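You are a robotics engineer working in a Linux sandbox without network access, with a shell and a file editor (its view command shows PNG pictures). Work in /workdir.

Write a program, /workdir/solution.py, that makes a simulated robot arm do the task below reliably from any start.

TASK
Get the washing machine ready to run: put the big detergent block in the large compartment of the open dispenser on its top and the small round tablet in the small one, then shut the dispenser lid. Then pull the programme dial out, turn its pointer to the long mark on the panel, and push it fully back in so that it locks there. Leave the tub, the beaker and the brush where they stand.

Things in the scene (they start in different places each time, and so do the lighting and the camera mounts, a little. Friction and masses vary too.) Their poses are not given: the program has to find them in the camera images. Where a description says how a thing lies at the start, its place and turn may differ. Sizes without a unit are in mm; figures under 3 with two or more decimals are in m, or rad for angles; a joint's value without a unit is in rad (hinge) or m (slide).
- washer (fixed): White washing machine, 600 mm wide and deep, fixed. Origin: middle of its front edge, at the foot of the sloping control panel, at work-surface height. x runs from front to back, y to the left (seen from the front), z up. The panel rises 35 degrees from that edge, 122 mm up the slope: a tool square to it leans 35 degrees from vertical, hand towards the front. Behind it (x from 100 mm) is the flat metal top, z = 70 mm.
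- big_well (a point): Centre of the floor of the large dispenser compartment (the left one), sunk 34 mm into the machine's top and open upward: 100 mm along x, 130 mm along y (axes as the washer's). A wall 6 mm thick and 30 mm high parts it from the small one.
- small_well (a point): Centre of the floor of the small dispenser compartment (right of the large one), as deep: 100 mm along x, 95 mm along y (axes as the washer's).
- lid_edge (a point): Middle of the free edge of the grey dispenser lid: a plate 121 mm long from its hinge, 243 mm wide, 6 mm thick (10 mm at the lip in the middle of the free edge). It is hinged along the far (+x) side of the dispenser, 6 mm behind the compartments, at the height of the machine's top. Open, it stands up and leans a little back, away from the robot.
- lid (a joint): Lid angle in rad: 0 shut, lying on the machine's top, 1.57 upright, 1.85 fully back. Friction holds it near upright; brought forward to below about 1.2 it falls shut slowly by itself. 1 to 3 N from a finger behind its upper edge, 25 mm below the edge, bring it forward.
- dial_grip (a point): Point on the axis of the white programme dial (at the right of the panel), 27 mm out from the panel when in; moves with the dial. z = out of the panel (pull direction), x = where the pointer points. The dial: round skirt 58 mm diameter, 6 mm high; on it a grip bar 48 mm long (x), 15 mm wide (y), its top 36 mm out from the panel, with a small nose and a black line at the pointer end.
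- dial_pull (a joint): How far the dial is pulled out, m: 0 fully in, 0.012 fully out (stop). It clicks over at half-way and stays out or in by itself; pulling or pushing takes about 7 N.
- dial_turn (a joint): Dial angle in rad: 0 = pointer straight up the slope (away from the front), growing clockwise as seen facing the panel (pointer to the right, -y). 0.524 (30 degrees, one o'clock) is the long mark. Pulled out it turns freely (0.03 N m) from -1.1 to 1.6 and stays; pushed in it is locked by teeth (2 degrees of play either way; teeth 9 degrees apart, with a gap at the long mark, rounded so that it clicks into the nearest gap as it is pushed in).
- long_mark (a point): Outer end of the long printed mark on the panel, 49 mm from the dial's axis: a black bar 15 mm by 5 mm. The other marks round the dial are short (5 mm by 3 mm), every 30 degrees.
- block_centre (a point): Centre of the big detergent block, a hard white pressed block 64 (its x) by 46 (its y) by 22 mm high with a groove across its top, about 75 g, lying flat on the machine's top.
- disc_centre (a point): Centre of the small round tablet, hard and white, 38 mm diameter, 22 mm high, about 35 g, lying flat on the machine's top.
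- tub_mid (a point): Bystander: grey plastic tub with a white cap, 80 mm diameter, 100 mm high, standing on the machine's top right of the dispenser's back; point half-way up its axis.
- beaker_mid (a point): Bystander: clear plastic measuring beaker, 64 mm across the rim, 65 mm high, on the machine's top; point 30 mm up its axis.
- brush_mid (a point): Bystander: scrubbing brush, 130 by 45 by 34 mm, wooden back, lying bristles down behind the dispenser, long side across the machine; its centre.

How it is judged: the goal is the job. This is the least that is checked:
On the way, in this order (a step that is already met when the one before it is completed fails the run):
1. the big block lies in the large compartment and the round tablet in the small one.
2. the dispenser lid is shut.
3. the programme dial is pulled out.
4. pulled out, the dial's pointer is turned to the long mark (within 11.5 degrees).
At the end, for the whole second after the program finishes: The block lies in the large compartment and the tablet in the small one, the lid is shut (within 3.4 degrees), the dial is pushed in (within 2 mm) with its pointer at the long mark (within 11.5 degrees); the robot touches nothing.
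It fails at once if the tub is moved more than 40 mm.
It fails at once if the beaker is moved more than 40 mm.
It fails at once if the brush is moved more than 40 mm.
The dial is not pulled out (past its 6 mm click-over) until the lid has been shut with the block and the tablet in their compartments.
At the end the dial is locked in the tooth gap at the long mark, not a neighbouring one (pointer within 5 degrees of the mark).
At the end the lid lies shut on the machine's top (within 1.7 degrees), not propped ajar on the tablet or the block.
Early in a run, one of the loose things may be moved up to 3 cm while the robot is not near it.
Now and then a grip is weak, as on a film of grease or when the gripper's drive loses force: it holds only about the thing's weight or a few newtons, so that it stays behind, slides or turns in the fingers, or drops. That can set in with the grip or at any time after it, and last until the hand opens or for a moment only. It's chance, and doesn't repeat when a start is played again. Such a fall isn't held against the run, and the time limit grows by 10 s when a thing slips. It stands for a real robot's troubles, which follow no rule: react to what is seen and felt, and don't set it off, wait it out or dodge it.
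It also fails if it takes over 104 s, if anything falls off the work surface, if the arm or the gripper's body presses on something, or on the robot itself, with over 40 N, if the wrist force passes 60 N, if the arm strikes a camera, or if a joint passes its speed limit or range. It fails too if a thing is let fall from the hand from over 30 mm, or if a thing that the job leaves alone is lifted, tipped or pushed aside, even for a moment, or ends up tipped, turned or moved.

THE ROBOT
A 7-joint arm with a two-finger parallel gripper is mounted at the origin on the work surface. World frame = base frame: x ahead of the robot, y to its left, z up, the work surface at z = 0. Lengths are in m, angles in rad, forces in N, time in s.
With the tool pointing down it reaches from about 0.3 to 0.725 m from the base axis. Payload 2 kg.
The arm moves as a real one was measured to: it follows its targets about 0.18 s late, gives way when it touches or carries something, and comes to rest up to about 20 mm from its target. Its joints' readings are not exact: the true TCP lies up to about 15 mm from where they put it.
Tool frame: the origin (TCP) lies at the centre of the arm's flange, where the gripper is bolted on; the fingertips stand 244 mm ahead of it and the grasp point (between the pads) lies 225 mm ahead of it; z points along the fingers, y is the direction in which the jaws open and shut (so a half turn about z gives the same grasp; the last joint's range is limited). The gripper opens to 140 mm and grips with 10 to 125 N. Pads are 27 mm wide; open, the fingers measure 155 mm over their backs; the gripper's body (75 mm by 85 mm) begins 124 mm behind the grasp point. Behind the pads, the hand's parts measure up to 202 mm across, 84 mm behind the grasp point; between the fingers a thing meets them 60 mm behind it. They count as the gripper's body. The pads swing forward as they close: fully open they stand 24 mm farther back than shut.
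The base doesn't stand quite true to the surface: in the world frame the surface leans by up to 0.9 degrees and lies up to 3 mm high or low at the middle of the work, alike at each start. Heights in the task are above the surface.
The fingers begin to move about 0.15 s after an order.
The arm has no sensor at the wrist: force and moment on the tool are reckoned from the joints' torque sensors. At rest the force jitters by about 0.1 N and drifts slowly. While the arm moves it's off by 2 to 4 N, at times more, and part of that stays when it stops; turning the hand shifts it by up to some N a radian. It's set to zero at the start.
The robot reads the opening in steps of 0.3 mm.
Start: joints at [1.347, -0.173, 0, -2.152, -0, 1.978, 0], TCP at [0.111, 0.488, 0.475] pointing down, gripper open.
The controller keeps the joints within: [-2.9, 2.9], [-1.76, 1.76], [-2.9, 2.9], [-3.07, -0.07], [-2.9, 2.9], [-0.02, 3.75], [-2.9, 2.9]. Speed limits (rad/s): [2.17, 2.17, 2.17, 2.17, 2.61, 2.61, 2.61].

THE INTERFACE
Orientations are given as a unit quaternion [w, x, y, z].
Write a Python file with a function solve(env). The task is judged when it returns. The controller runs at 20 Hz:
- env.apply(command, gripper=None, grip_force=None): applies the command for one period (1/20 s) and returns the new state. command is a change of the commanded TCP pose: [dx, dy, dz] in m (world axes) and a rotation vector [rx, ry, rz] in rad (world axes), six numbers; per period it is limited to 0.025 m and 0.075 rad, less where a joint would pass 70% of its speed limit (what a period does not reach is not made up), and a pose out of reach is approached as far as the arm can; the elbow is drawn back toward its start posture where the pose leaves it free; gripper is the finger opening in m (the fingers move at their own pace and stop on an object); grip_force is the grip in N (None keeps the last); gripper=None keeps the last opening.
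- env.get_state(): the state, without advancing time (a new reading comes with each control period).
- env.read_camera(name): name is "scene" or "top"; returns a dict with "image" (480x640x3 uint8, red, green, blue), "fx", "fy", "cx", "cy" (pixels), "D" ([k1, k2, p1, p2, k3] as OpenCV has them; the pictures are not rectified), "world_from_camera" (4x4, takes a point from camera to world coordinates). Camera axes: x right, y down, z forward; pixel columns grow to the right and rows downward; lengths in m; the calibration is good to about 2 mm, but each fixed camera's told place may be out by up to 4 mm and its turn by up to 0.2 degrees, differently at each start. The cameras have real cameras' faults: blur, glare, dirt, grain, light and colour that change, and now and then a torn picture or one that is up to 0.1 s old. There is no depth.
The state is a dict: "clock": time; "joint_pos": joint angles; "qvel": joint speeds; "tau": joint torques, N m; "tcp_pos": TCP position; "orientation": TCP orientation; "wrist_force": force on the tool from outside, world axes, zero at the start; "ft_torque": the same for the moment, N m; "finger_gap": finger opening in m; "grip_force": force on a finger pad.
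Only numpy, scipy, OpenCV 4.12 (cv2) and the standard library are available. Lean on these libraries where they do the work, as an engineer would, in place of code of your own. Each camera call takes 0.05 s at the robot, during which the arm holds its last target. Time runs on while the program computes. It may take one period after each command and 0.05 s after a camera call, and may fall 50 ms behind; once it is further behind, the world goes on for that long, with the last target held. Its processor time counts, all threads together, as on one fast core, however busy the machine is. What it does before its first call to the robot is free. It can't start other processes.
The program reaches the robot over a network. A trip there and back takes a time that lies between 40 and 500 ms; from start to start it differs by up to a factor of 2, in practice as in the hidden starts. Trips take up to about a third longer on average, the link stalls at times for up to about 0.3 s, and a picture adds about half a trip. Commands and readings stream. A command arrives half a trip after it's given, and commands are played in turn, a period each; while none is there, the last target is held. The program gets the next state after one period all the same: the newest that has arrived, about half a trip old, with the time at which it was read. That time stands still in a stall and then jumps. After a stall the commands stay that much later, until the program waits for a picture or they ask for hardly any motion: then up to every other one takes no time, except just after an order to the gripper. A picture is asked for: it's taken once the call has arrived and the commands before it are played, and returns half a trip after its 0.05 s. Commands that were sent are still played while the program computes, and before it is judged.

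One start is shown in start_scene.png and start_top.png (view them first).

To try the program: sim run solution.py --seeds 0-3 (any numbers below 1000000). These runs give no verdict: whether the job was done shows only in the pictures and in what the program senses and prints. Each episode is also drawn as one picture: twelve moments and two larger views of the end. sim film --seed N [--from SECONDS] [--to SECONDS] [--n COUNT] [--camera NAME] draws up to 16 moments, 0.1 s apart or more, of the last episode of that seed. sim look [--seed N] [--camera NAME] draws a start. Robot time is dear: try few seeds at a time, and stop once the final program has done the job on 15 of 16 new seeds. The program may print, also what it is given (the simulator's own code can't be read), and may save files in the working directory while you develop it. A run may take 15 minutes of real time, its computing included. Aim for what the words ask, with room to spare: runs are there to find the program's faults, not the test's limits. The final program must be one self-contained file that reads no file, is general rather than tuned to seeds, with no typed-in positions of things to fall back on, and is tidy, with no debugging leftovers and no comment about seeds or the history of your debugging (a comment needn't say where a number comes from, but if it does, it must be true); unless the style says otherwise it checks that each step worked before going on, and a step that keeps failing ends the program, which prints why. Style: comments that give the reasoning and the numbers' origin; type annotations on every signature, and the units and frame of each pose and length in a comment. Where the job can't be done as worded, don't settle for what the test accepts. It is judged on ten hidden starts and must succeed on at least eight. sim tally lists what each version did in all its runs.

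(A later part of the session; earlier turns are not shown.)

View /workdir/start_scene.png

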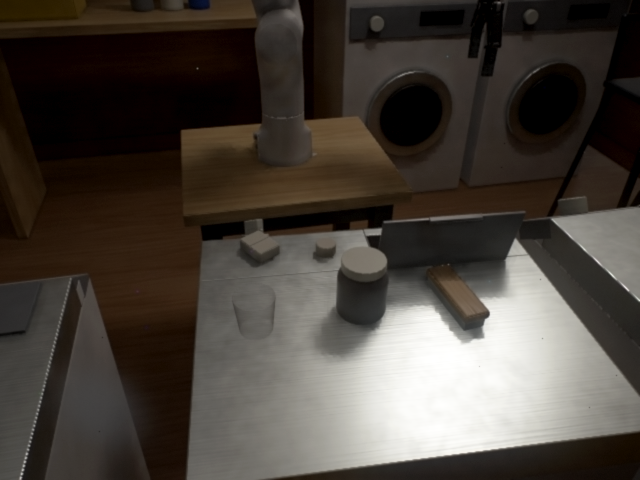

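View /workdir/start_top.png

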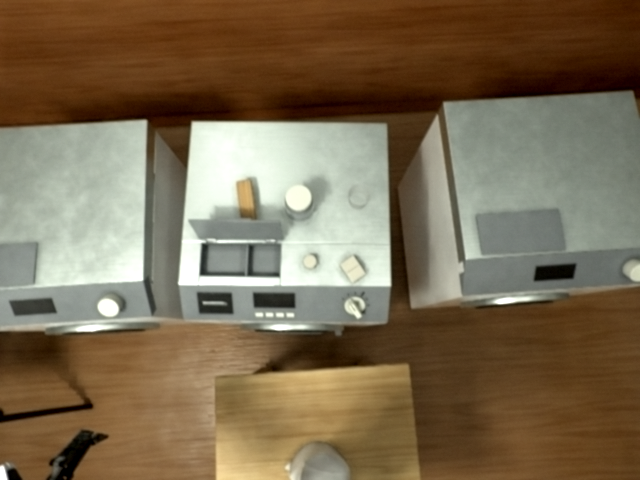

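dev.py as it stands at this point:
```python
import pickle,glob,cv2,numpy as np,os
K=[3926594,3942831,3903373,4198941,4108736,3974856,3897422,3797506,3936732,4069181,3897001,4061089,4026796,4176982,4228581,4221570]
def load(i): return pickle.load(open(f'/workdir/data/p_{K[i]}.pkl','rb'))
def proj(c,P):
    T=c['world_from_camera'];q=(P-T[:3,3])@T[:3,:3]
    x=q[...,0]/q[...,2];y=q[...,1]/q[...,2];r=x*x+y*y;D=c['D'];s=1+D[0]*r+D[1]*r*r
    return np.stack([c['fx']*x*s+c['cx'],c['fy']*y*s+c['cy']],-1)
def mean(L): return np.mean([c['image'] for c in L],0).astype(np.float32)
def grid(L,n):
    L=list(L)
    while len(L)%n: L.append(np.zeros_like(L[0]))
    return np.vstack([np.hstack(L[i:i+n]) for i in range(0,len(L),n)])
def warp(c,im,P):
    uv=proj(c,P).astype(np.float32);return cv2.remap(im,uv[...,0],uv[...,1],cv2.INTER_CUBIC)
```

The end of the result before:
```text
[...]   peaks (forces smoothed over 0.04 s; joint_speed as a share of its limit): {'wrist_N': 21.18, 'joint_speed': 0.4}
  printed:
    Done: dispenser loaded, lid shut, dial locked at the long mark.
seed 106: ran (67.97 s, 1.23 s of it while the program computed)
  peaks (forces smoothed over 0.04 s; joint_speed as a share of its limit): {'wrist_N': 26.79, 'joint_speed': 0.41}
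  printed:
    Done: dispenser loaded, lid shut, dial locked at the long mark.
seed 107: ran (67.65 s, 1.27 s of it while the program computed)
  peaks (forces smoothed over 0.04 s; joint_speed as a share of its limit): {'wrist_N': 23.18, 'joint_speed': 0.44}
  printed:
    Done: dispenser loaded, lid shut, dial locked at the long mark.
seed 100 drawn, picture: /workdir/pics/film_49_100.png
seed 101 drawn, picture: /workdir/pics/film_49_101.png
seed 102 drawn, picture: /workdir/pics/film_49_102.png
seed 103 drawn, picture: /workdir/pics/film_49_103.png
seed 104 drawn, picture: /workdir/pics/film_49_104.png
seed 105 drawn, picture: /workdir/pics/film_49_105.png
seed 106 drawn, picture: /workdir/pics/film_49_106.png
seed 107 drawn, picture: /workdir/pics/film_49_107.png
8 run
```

```bash
cd /workdir; sim run solution.py --seeds 108-115 | tee fin2.txt | grep -v drawn; for s in $(seq 100 115); do sim film --seed $s --from 36 --to 47 --n 12 --camera top; done | tee parts.txt | tail -1; python3 -c "
import cv2;print(cv2.imread(open('parts.txt').read().split()[-1]).shape)"
```

```text
seed 108: ran (67.34 s, 1.4 s of it while the program computed)
  peaks (forces smoothed over 0.04 s; joint_speed as a share of its limit): {'wrist_N': 21.82, 'joint_speed': 0.44}
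  printed:
    Done: dispenser loaded, lid shut, dial locked at the long mark.
seed 109: ran (72.75 s, 1.32 s of it while the program computed)
  peaks (forces smoothed over 0.04 s; joint_speed as a share of its limit): {'wrist_N': 26.09, 'joint_speed': 0.42}
  printed:
    Done: dispenser loaded, lid shut, dial locked at the long mark.
seed 110: ran (76.0 s, 1.38 s of it while the program computed)
  peaks (forces smoothed over 0.04 s; joint_speed as a share of its limit): {'wrist_N': 23.64, 'joint_speed': 0.43}
  printed:
    Done: dispenser loaded, lid shut, dial locked at the long mark.
seed 111: ran (73.59 s, 1.34 s of it while the program computed)
  peaks (forces smoothed over 0.04 s; joint_speed as a share of its limit): {'wrist_N': 24.36, 'joint_speed': 0.43}
  printed:
    Done: dispenser loaded, lid shut, dial locked at the long mark.
seed 112: ran (68.62 s, 1.36 s of it while the program computed)
  peaks (forces smoothed over 0.04 s; joint_speed as a share of its limit): {'wrist_N': 20.23, 'joint_speed': 0.43}
  printed:
    Done: dispenser loaded, lid shut, dial locked at the long mark.
seed 113: ran (68.61 s, 1.32 s of it while the program computed)
  peaks (forces smoothed over 0.04 s; joint_speed as a share of its limit): {'wrist_N': 26.1, 'joint_speed': 0.39}
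  printed:
    Done: dispenser loaded, lid shut, dial locked at the long mark.
seed 114: ran (74.9 s, 1.38 s of it while the program computed)
  peaks (forces smoothed over 0.04 s; joint_speed as a share of its limit): {'wrist_N': 21.32, 'joint_speed': 0.41}
  printed:
    Done: dispenser loaded, lid shut, dial locked at the long mark.
seed 115: ran (76.21 s, 1.38 s of it while the program computed)
  peaks (forces smoothed over 0.04 s; joint_speed as a share of its limit): {'wrist_N': 21.27, 'joint_speed': 0.42}
  printed:
    Done: dispenser loaded, lid shut, dial locked at the long mark.
8 run
picture: /workdir/pics/part_16_115.png
(675, 1200, 3)
```

```bash
cd /workdir; cat > v20.py <<'E'
from dev import *
import re
fs=re.findall(r'/workdir\S+png',open('fin1.txt').read()+open('fin2.txt').read());ps=re.findall(r'/workdir\S+png',open('parts.txt').read())
T=[float(x) for x in re.findall(r'ran \(([\d.]+)',open('fin1.txt').read()+open('fin2.txt').read())]
A=[];B=[];C=[]
N=lambda a:(255*(a/np.percentile(a,99.5)).clip(0,1)**.8).astype(np.uint8)
for f,p,t in zip(fs,ps,T):
    im=cv2.imread(f);A.append(cv2.resize(N(im[820:1000,175:415]),None,fx=2.1,fy=2.1,interpolation=cv2.INTER_CUBIC))
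    a=im[80:200,60:260];b=im[530:650,960:1160];g=lambda x:N(cv2.cvtColor(x,6))
    B.append(cv2.resize(np.dstack([g(b),g(b),g(a)]),None,fx=2.5,fy=2.5,interpolation=cv2.INTER_CUBIC))
    q=cv2.imread(p);tiles=[q[r*225:(r+1)*225,c*300:(c+1)*300][85:150,85:215] for r in range(3) for c in range(4)]
    C.append(np.hstack([cv2.resize(N(x[:,:85]),None,fx=1.95,fy=1.5) for x in tiles]))
cv2.imwrite('t.png',grid(A,4));cv2.imwrite('s.png',grid(B,4));cv2.imwrite('u.png',np.vstack(C))
E
python3 v20.py; sim tally | tail -8
```

View /workdir/t.png

View /workdir/s.png

View /workdir/u.png

```text
version 4, dbg.py: 2 runs, on seeds 0-1; peak wrist force 42 N, highest fall 0 mm, largest shift of a thing to be left alone 0 mm
version 5, dbg.py: 4 runs, on seeds 1,7,11,14; peak wrist force 33 N, highest fall 0 mm, largest shift of a thing to be left alone 0 mm
version 6, dbg.py: 4 runs, on seeds 1,4,11,14; peak wrist force 27 N, highest fall 0 mm, largest shift of a thing to be left alone 0 mm
version 7, dbg.py: 6 runs, on seeds 20-25; peak wrist force 25 N, highest fall 0 mm, largest shift of a thing to be left alone 0 mm
version 8, dbg.py: 4 runs, on seeds 20-23; peak wrist force 19 N, highest fall 18 mm, largest shift of a thing to be left alone 0 mm
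version 9, dbg.py: 2 runs, on seeds 20-21; peak wrist force 12 N, highest fall 32 mm, largest shift of a thing to be left alone 0 mm
version 10, dbg.py: 2 runs, on seeds 4-5; peak wrist force 25 N, highest fall 0 mm, largest shift of a thing to be left alone 0 mm
version 11, solution.py as it stands: 16 runs, on seeds 100-115; peak wrist force 29 N, highest fall 0 mm, largest shift of a thing to be left alone 0 mm
```

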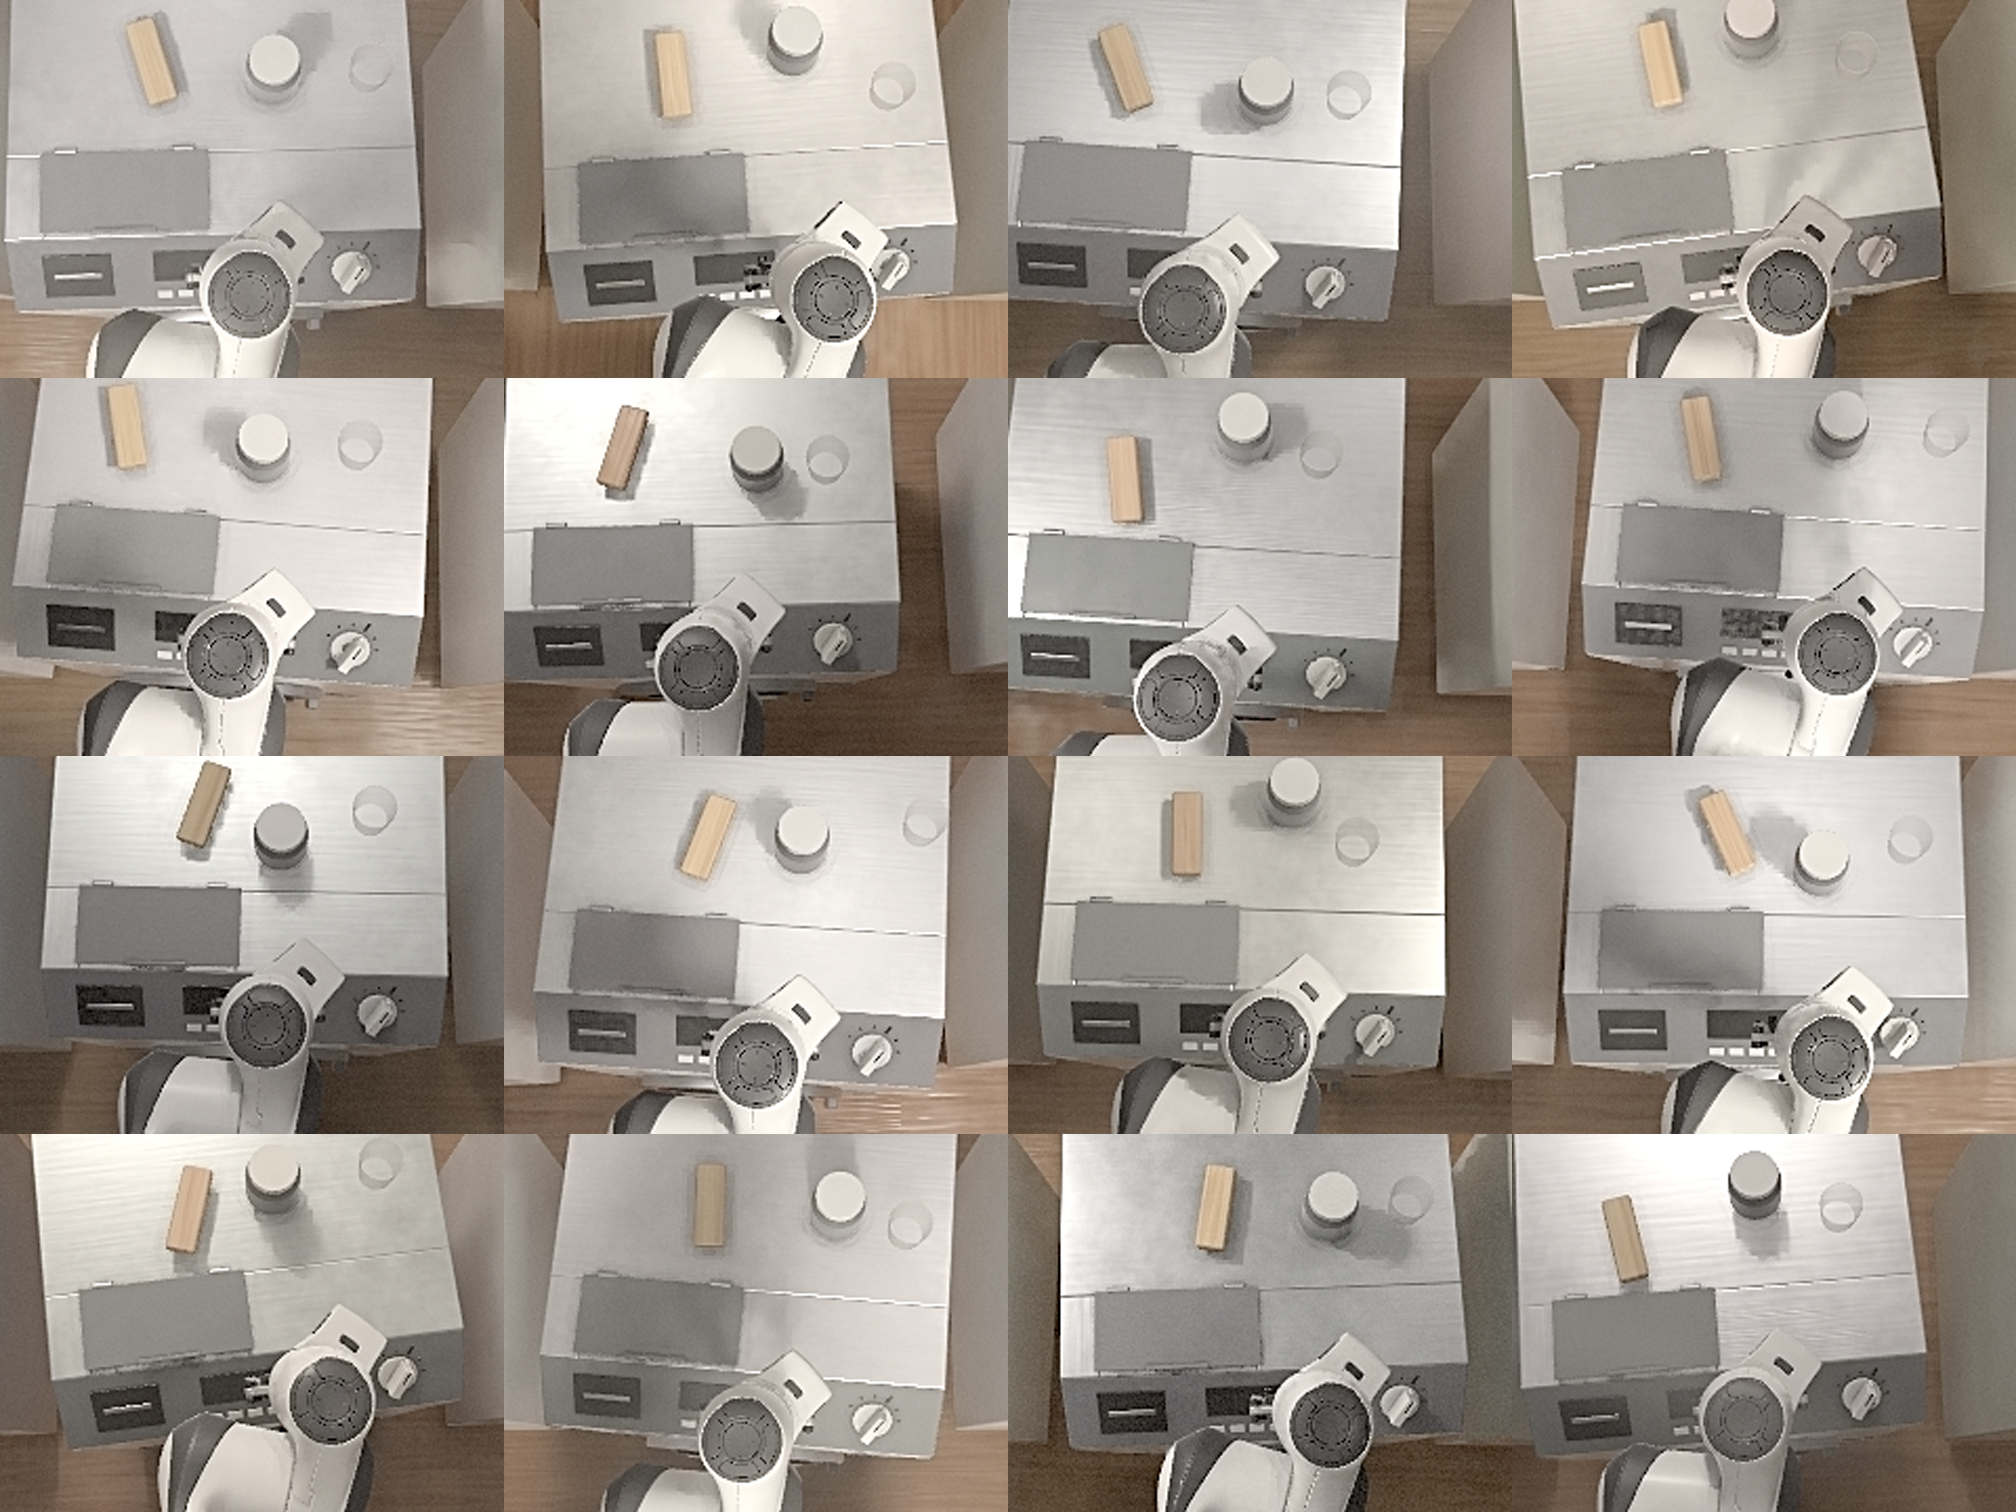

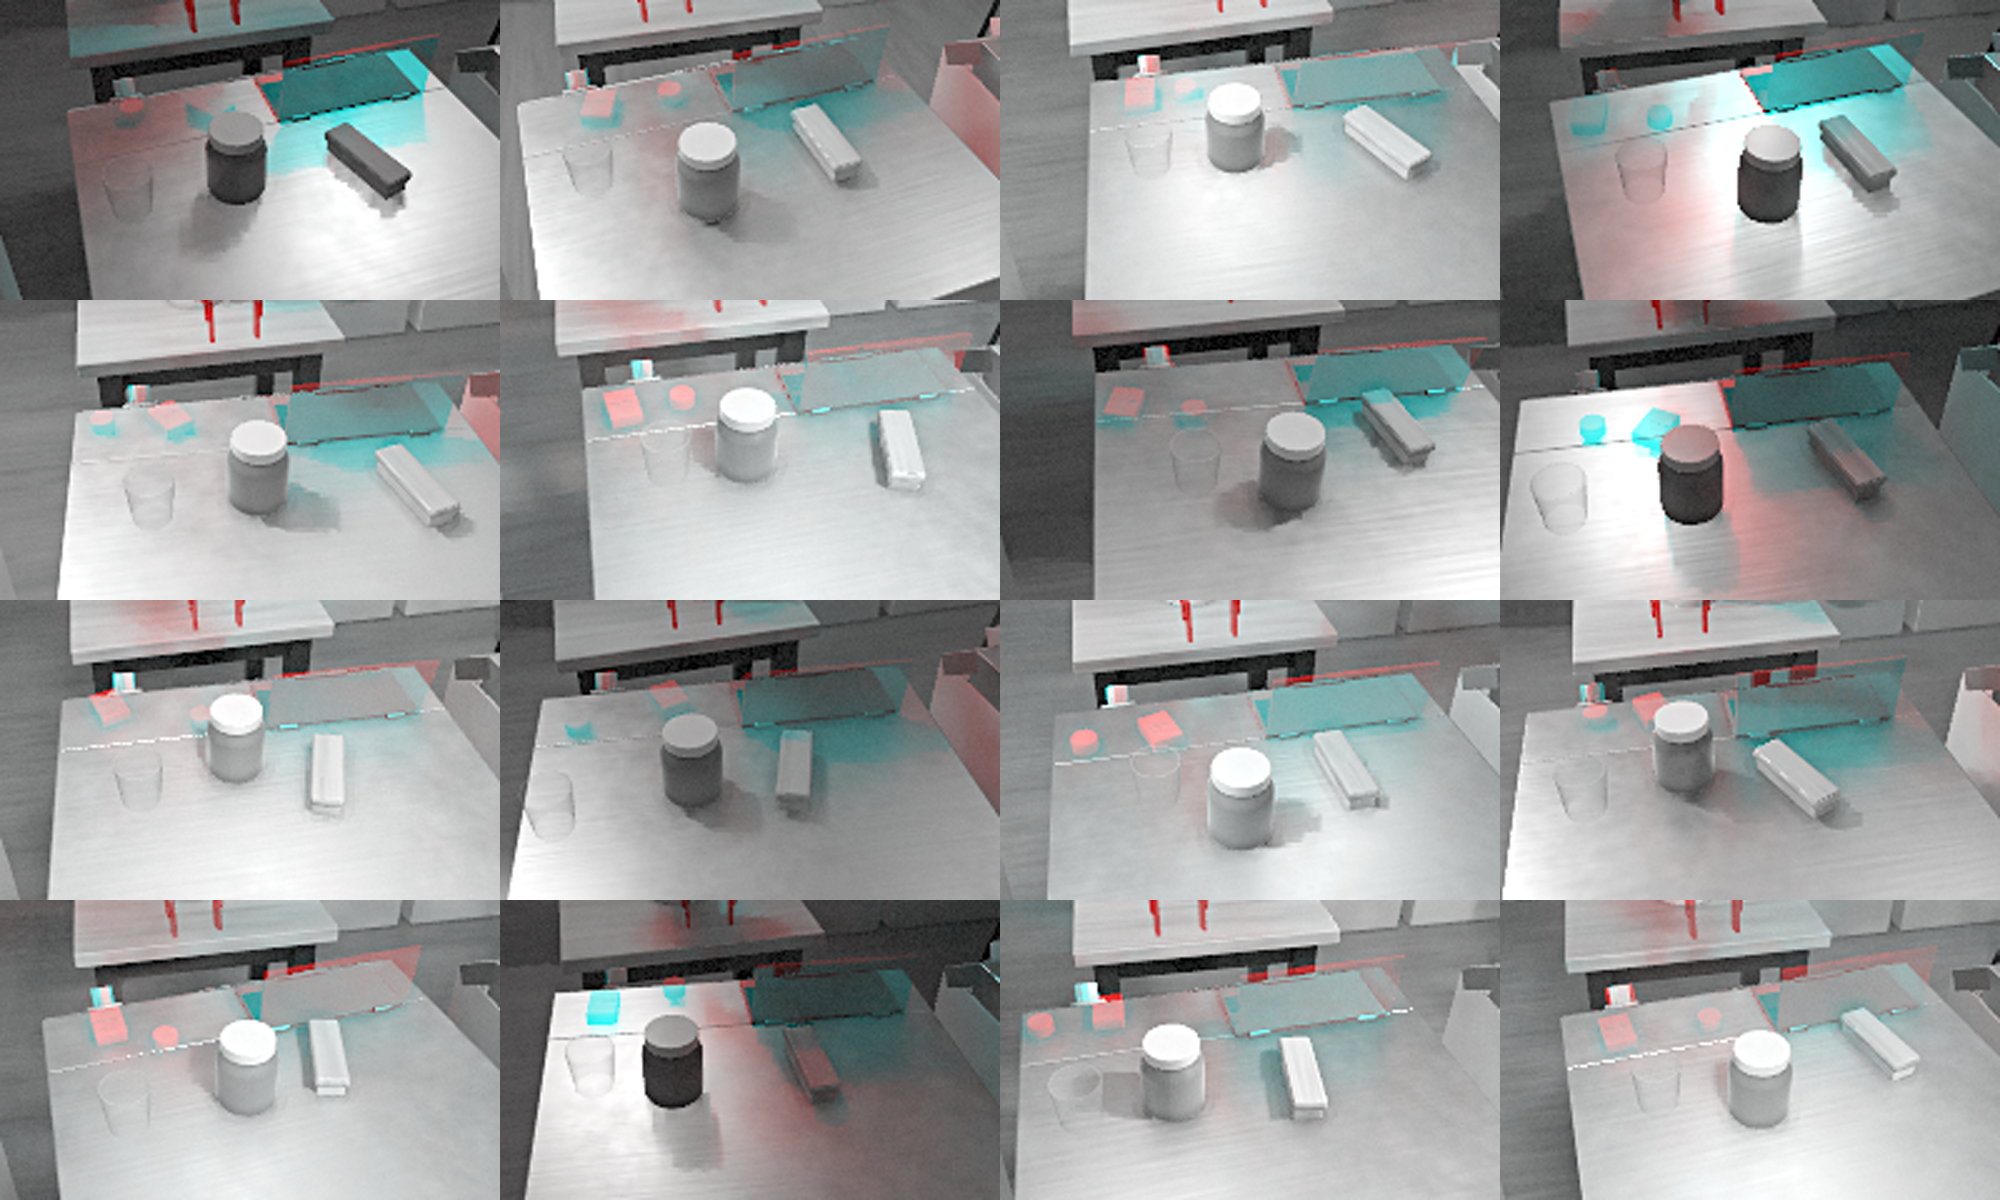

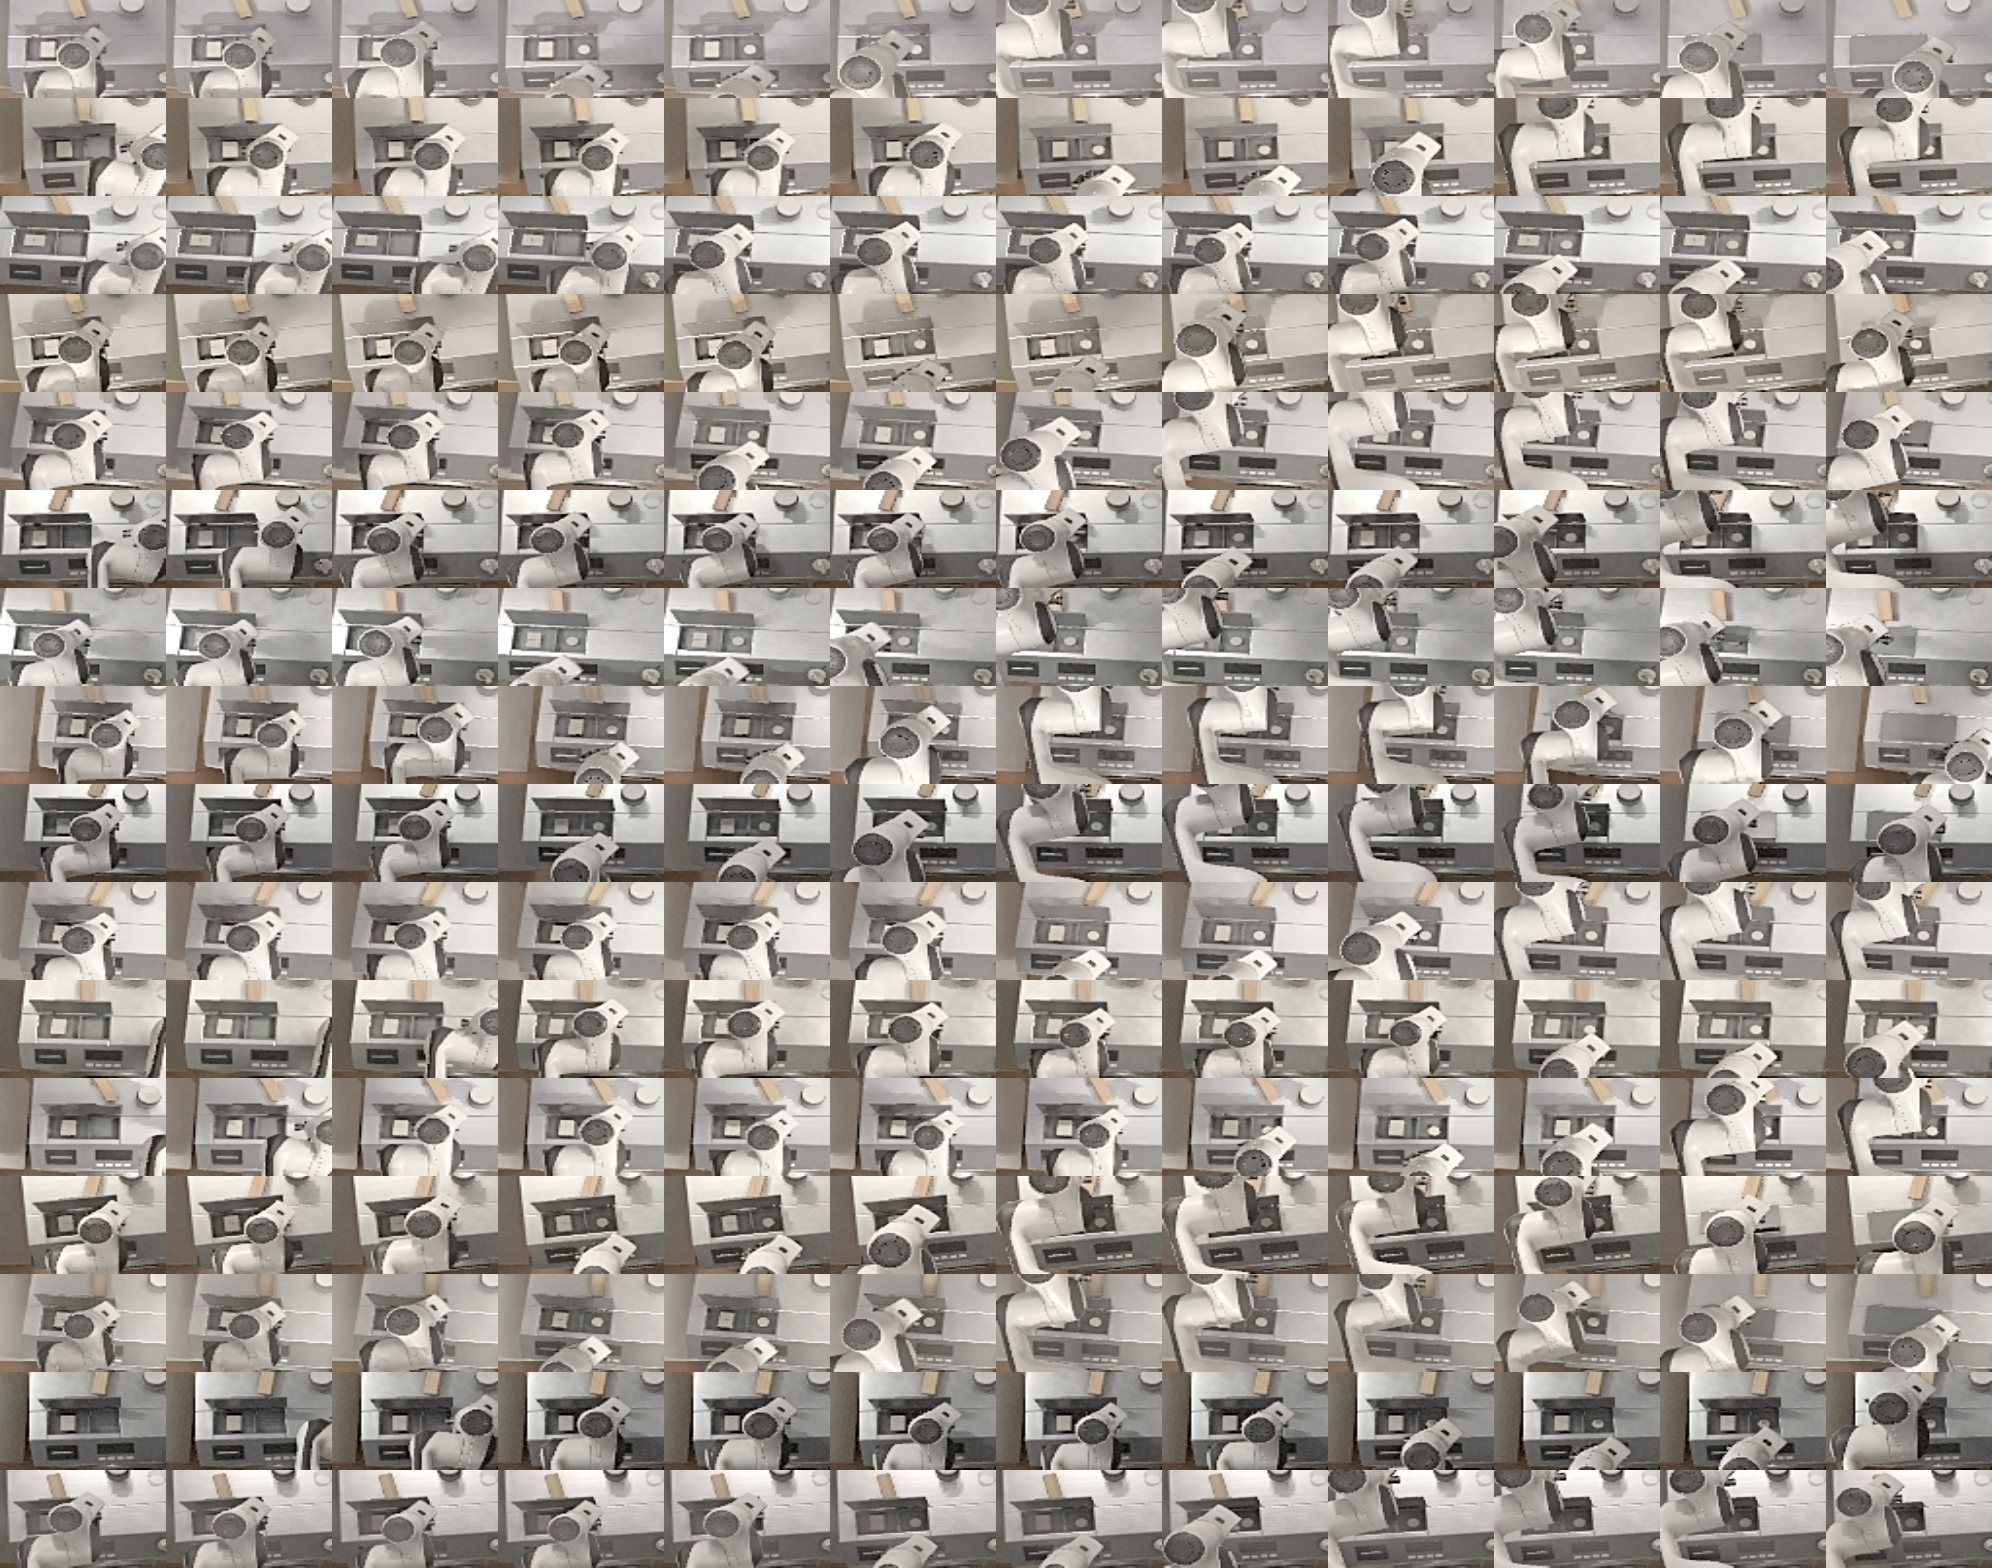

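```bash
cd /workdir; md5sum solution.py; python3 - <<'E'
import ast,re
s=open('solution.py').read();t=ast.parse(s)
print('unannotated',[n.name for n in ast.walk(t) if isinstance(n,ast.FunctionDef) and (n.returns is None or any(a.annotation is None and a.arg!='self' for a in n.args.args))])
N={n.name for n in ast.walk(t) if isinstance(n,(ast.FunctionDef,ast.ClassDef))}|{n.id for n in ast.walk(t) if isinstance(n,ast.Name)}
print('used once',[n for n in N if len(re.findall(r'\b'+n+r'\b',s))==1])
E
grep -niE 'seed|debug|open\(|pickle|todo' solution.py; grep -nE '^(import|from)' solution.py; sim tally | tail -1
```

```text
638a3c5af482b52c49646bab74630068  solution.py
unannotated []
used once ['solve', 'staticmethod', 'slice', '__add__', 'enumerate', 'Exception']
18:from __future__ import annotations
20:from collections import deque
21:from dataclasses import dataclass
22:from typing import Any, Callable, Sequence
24:import cv2
25:import numpy as np
26:from scipy.optimize import least_squares
27:from scipy.spatial.transform import Rotation
version 11, solution.py as it stands: 16 runs, on seeds 100-115; peak wrist force 29 N, highest fall 0 mm, largest shift of a thing to be left alone 0 mm
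```

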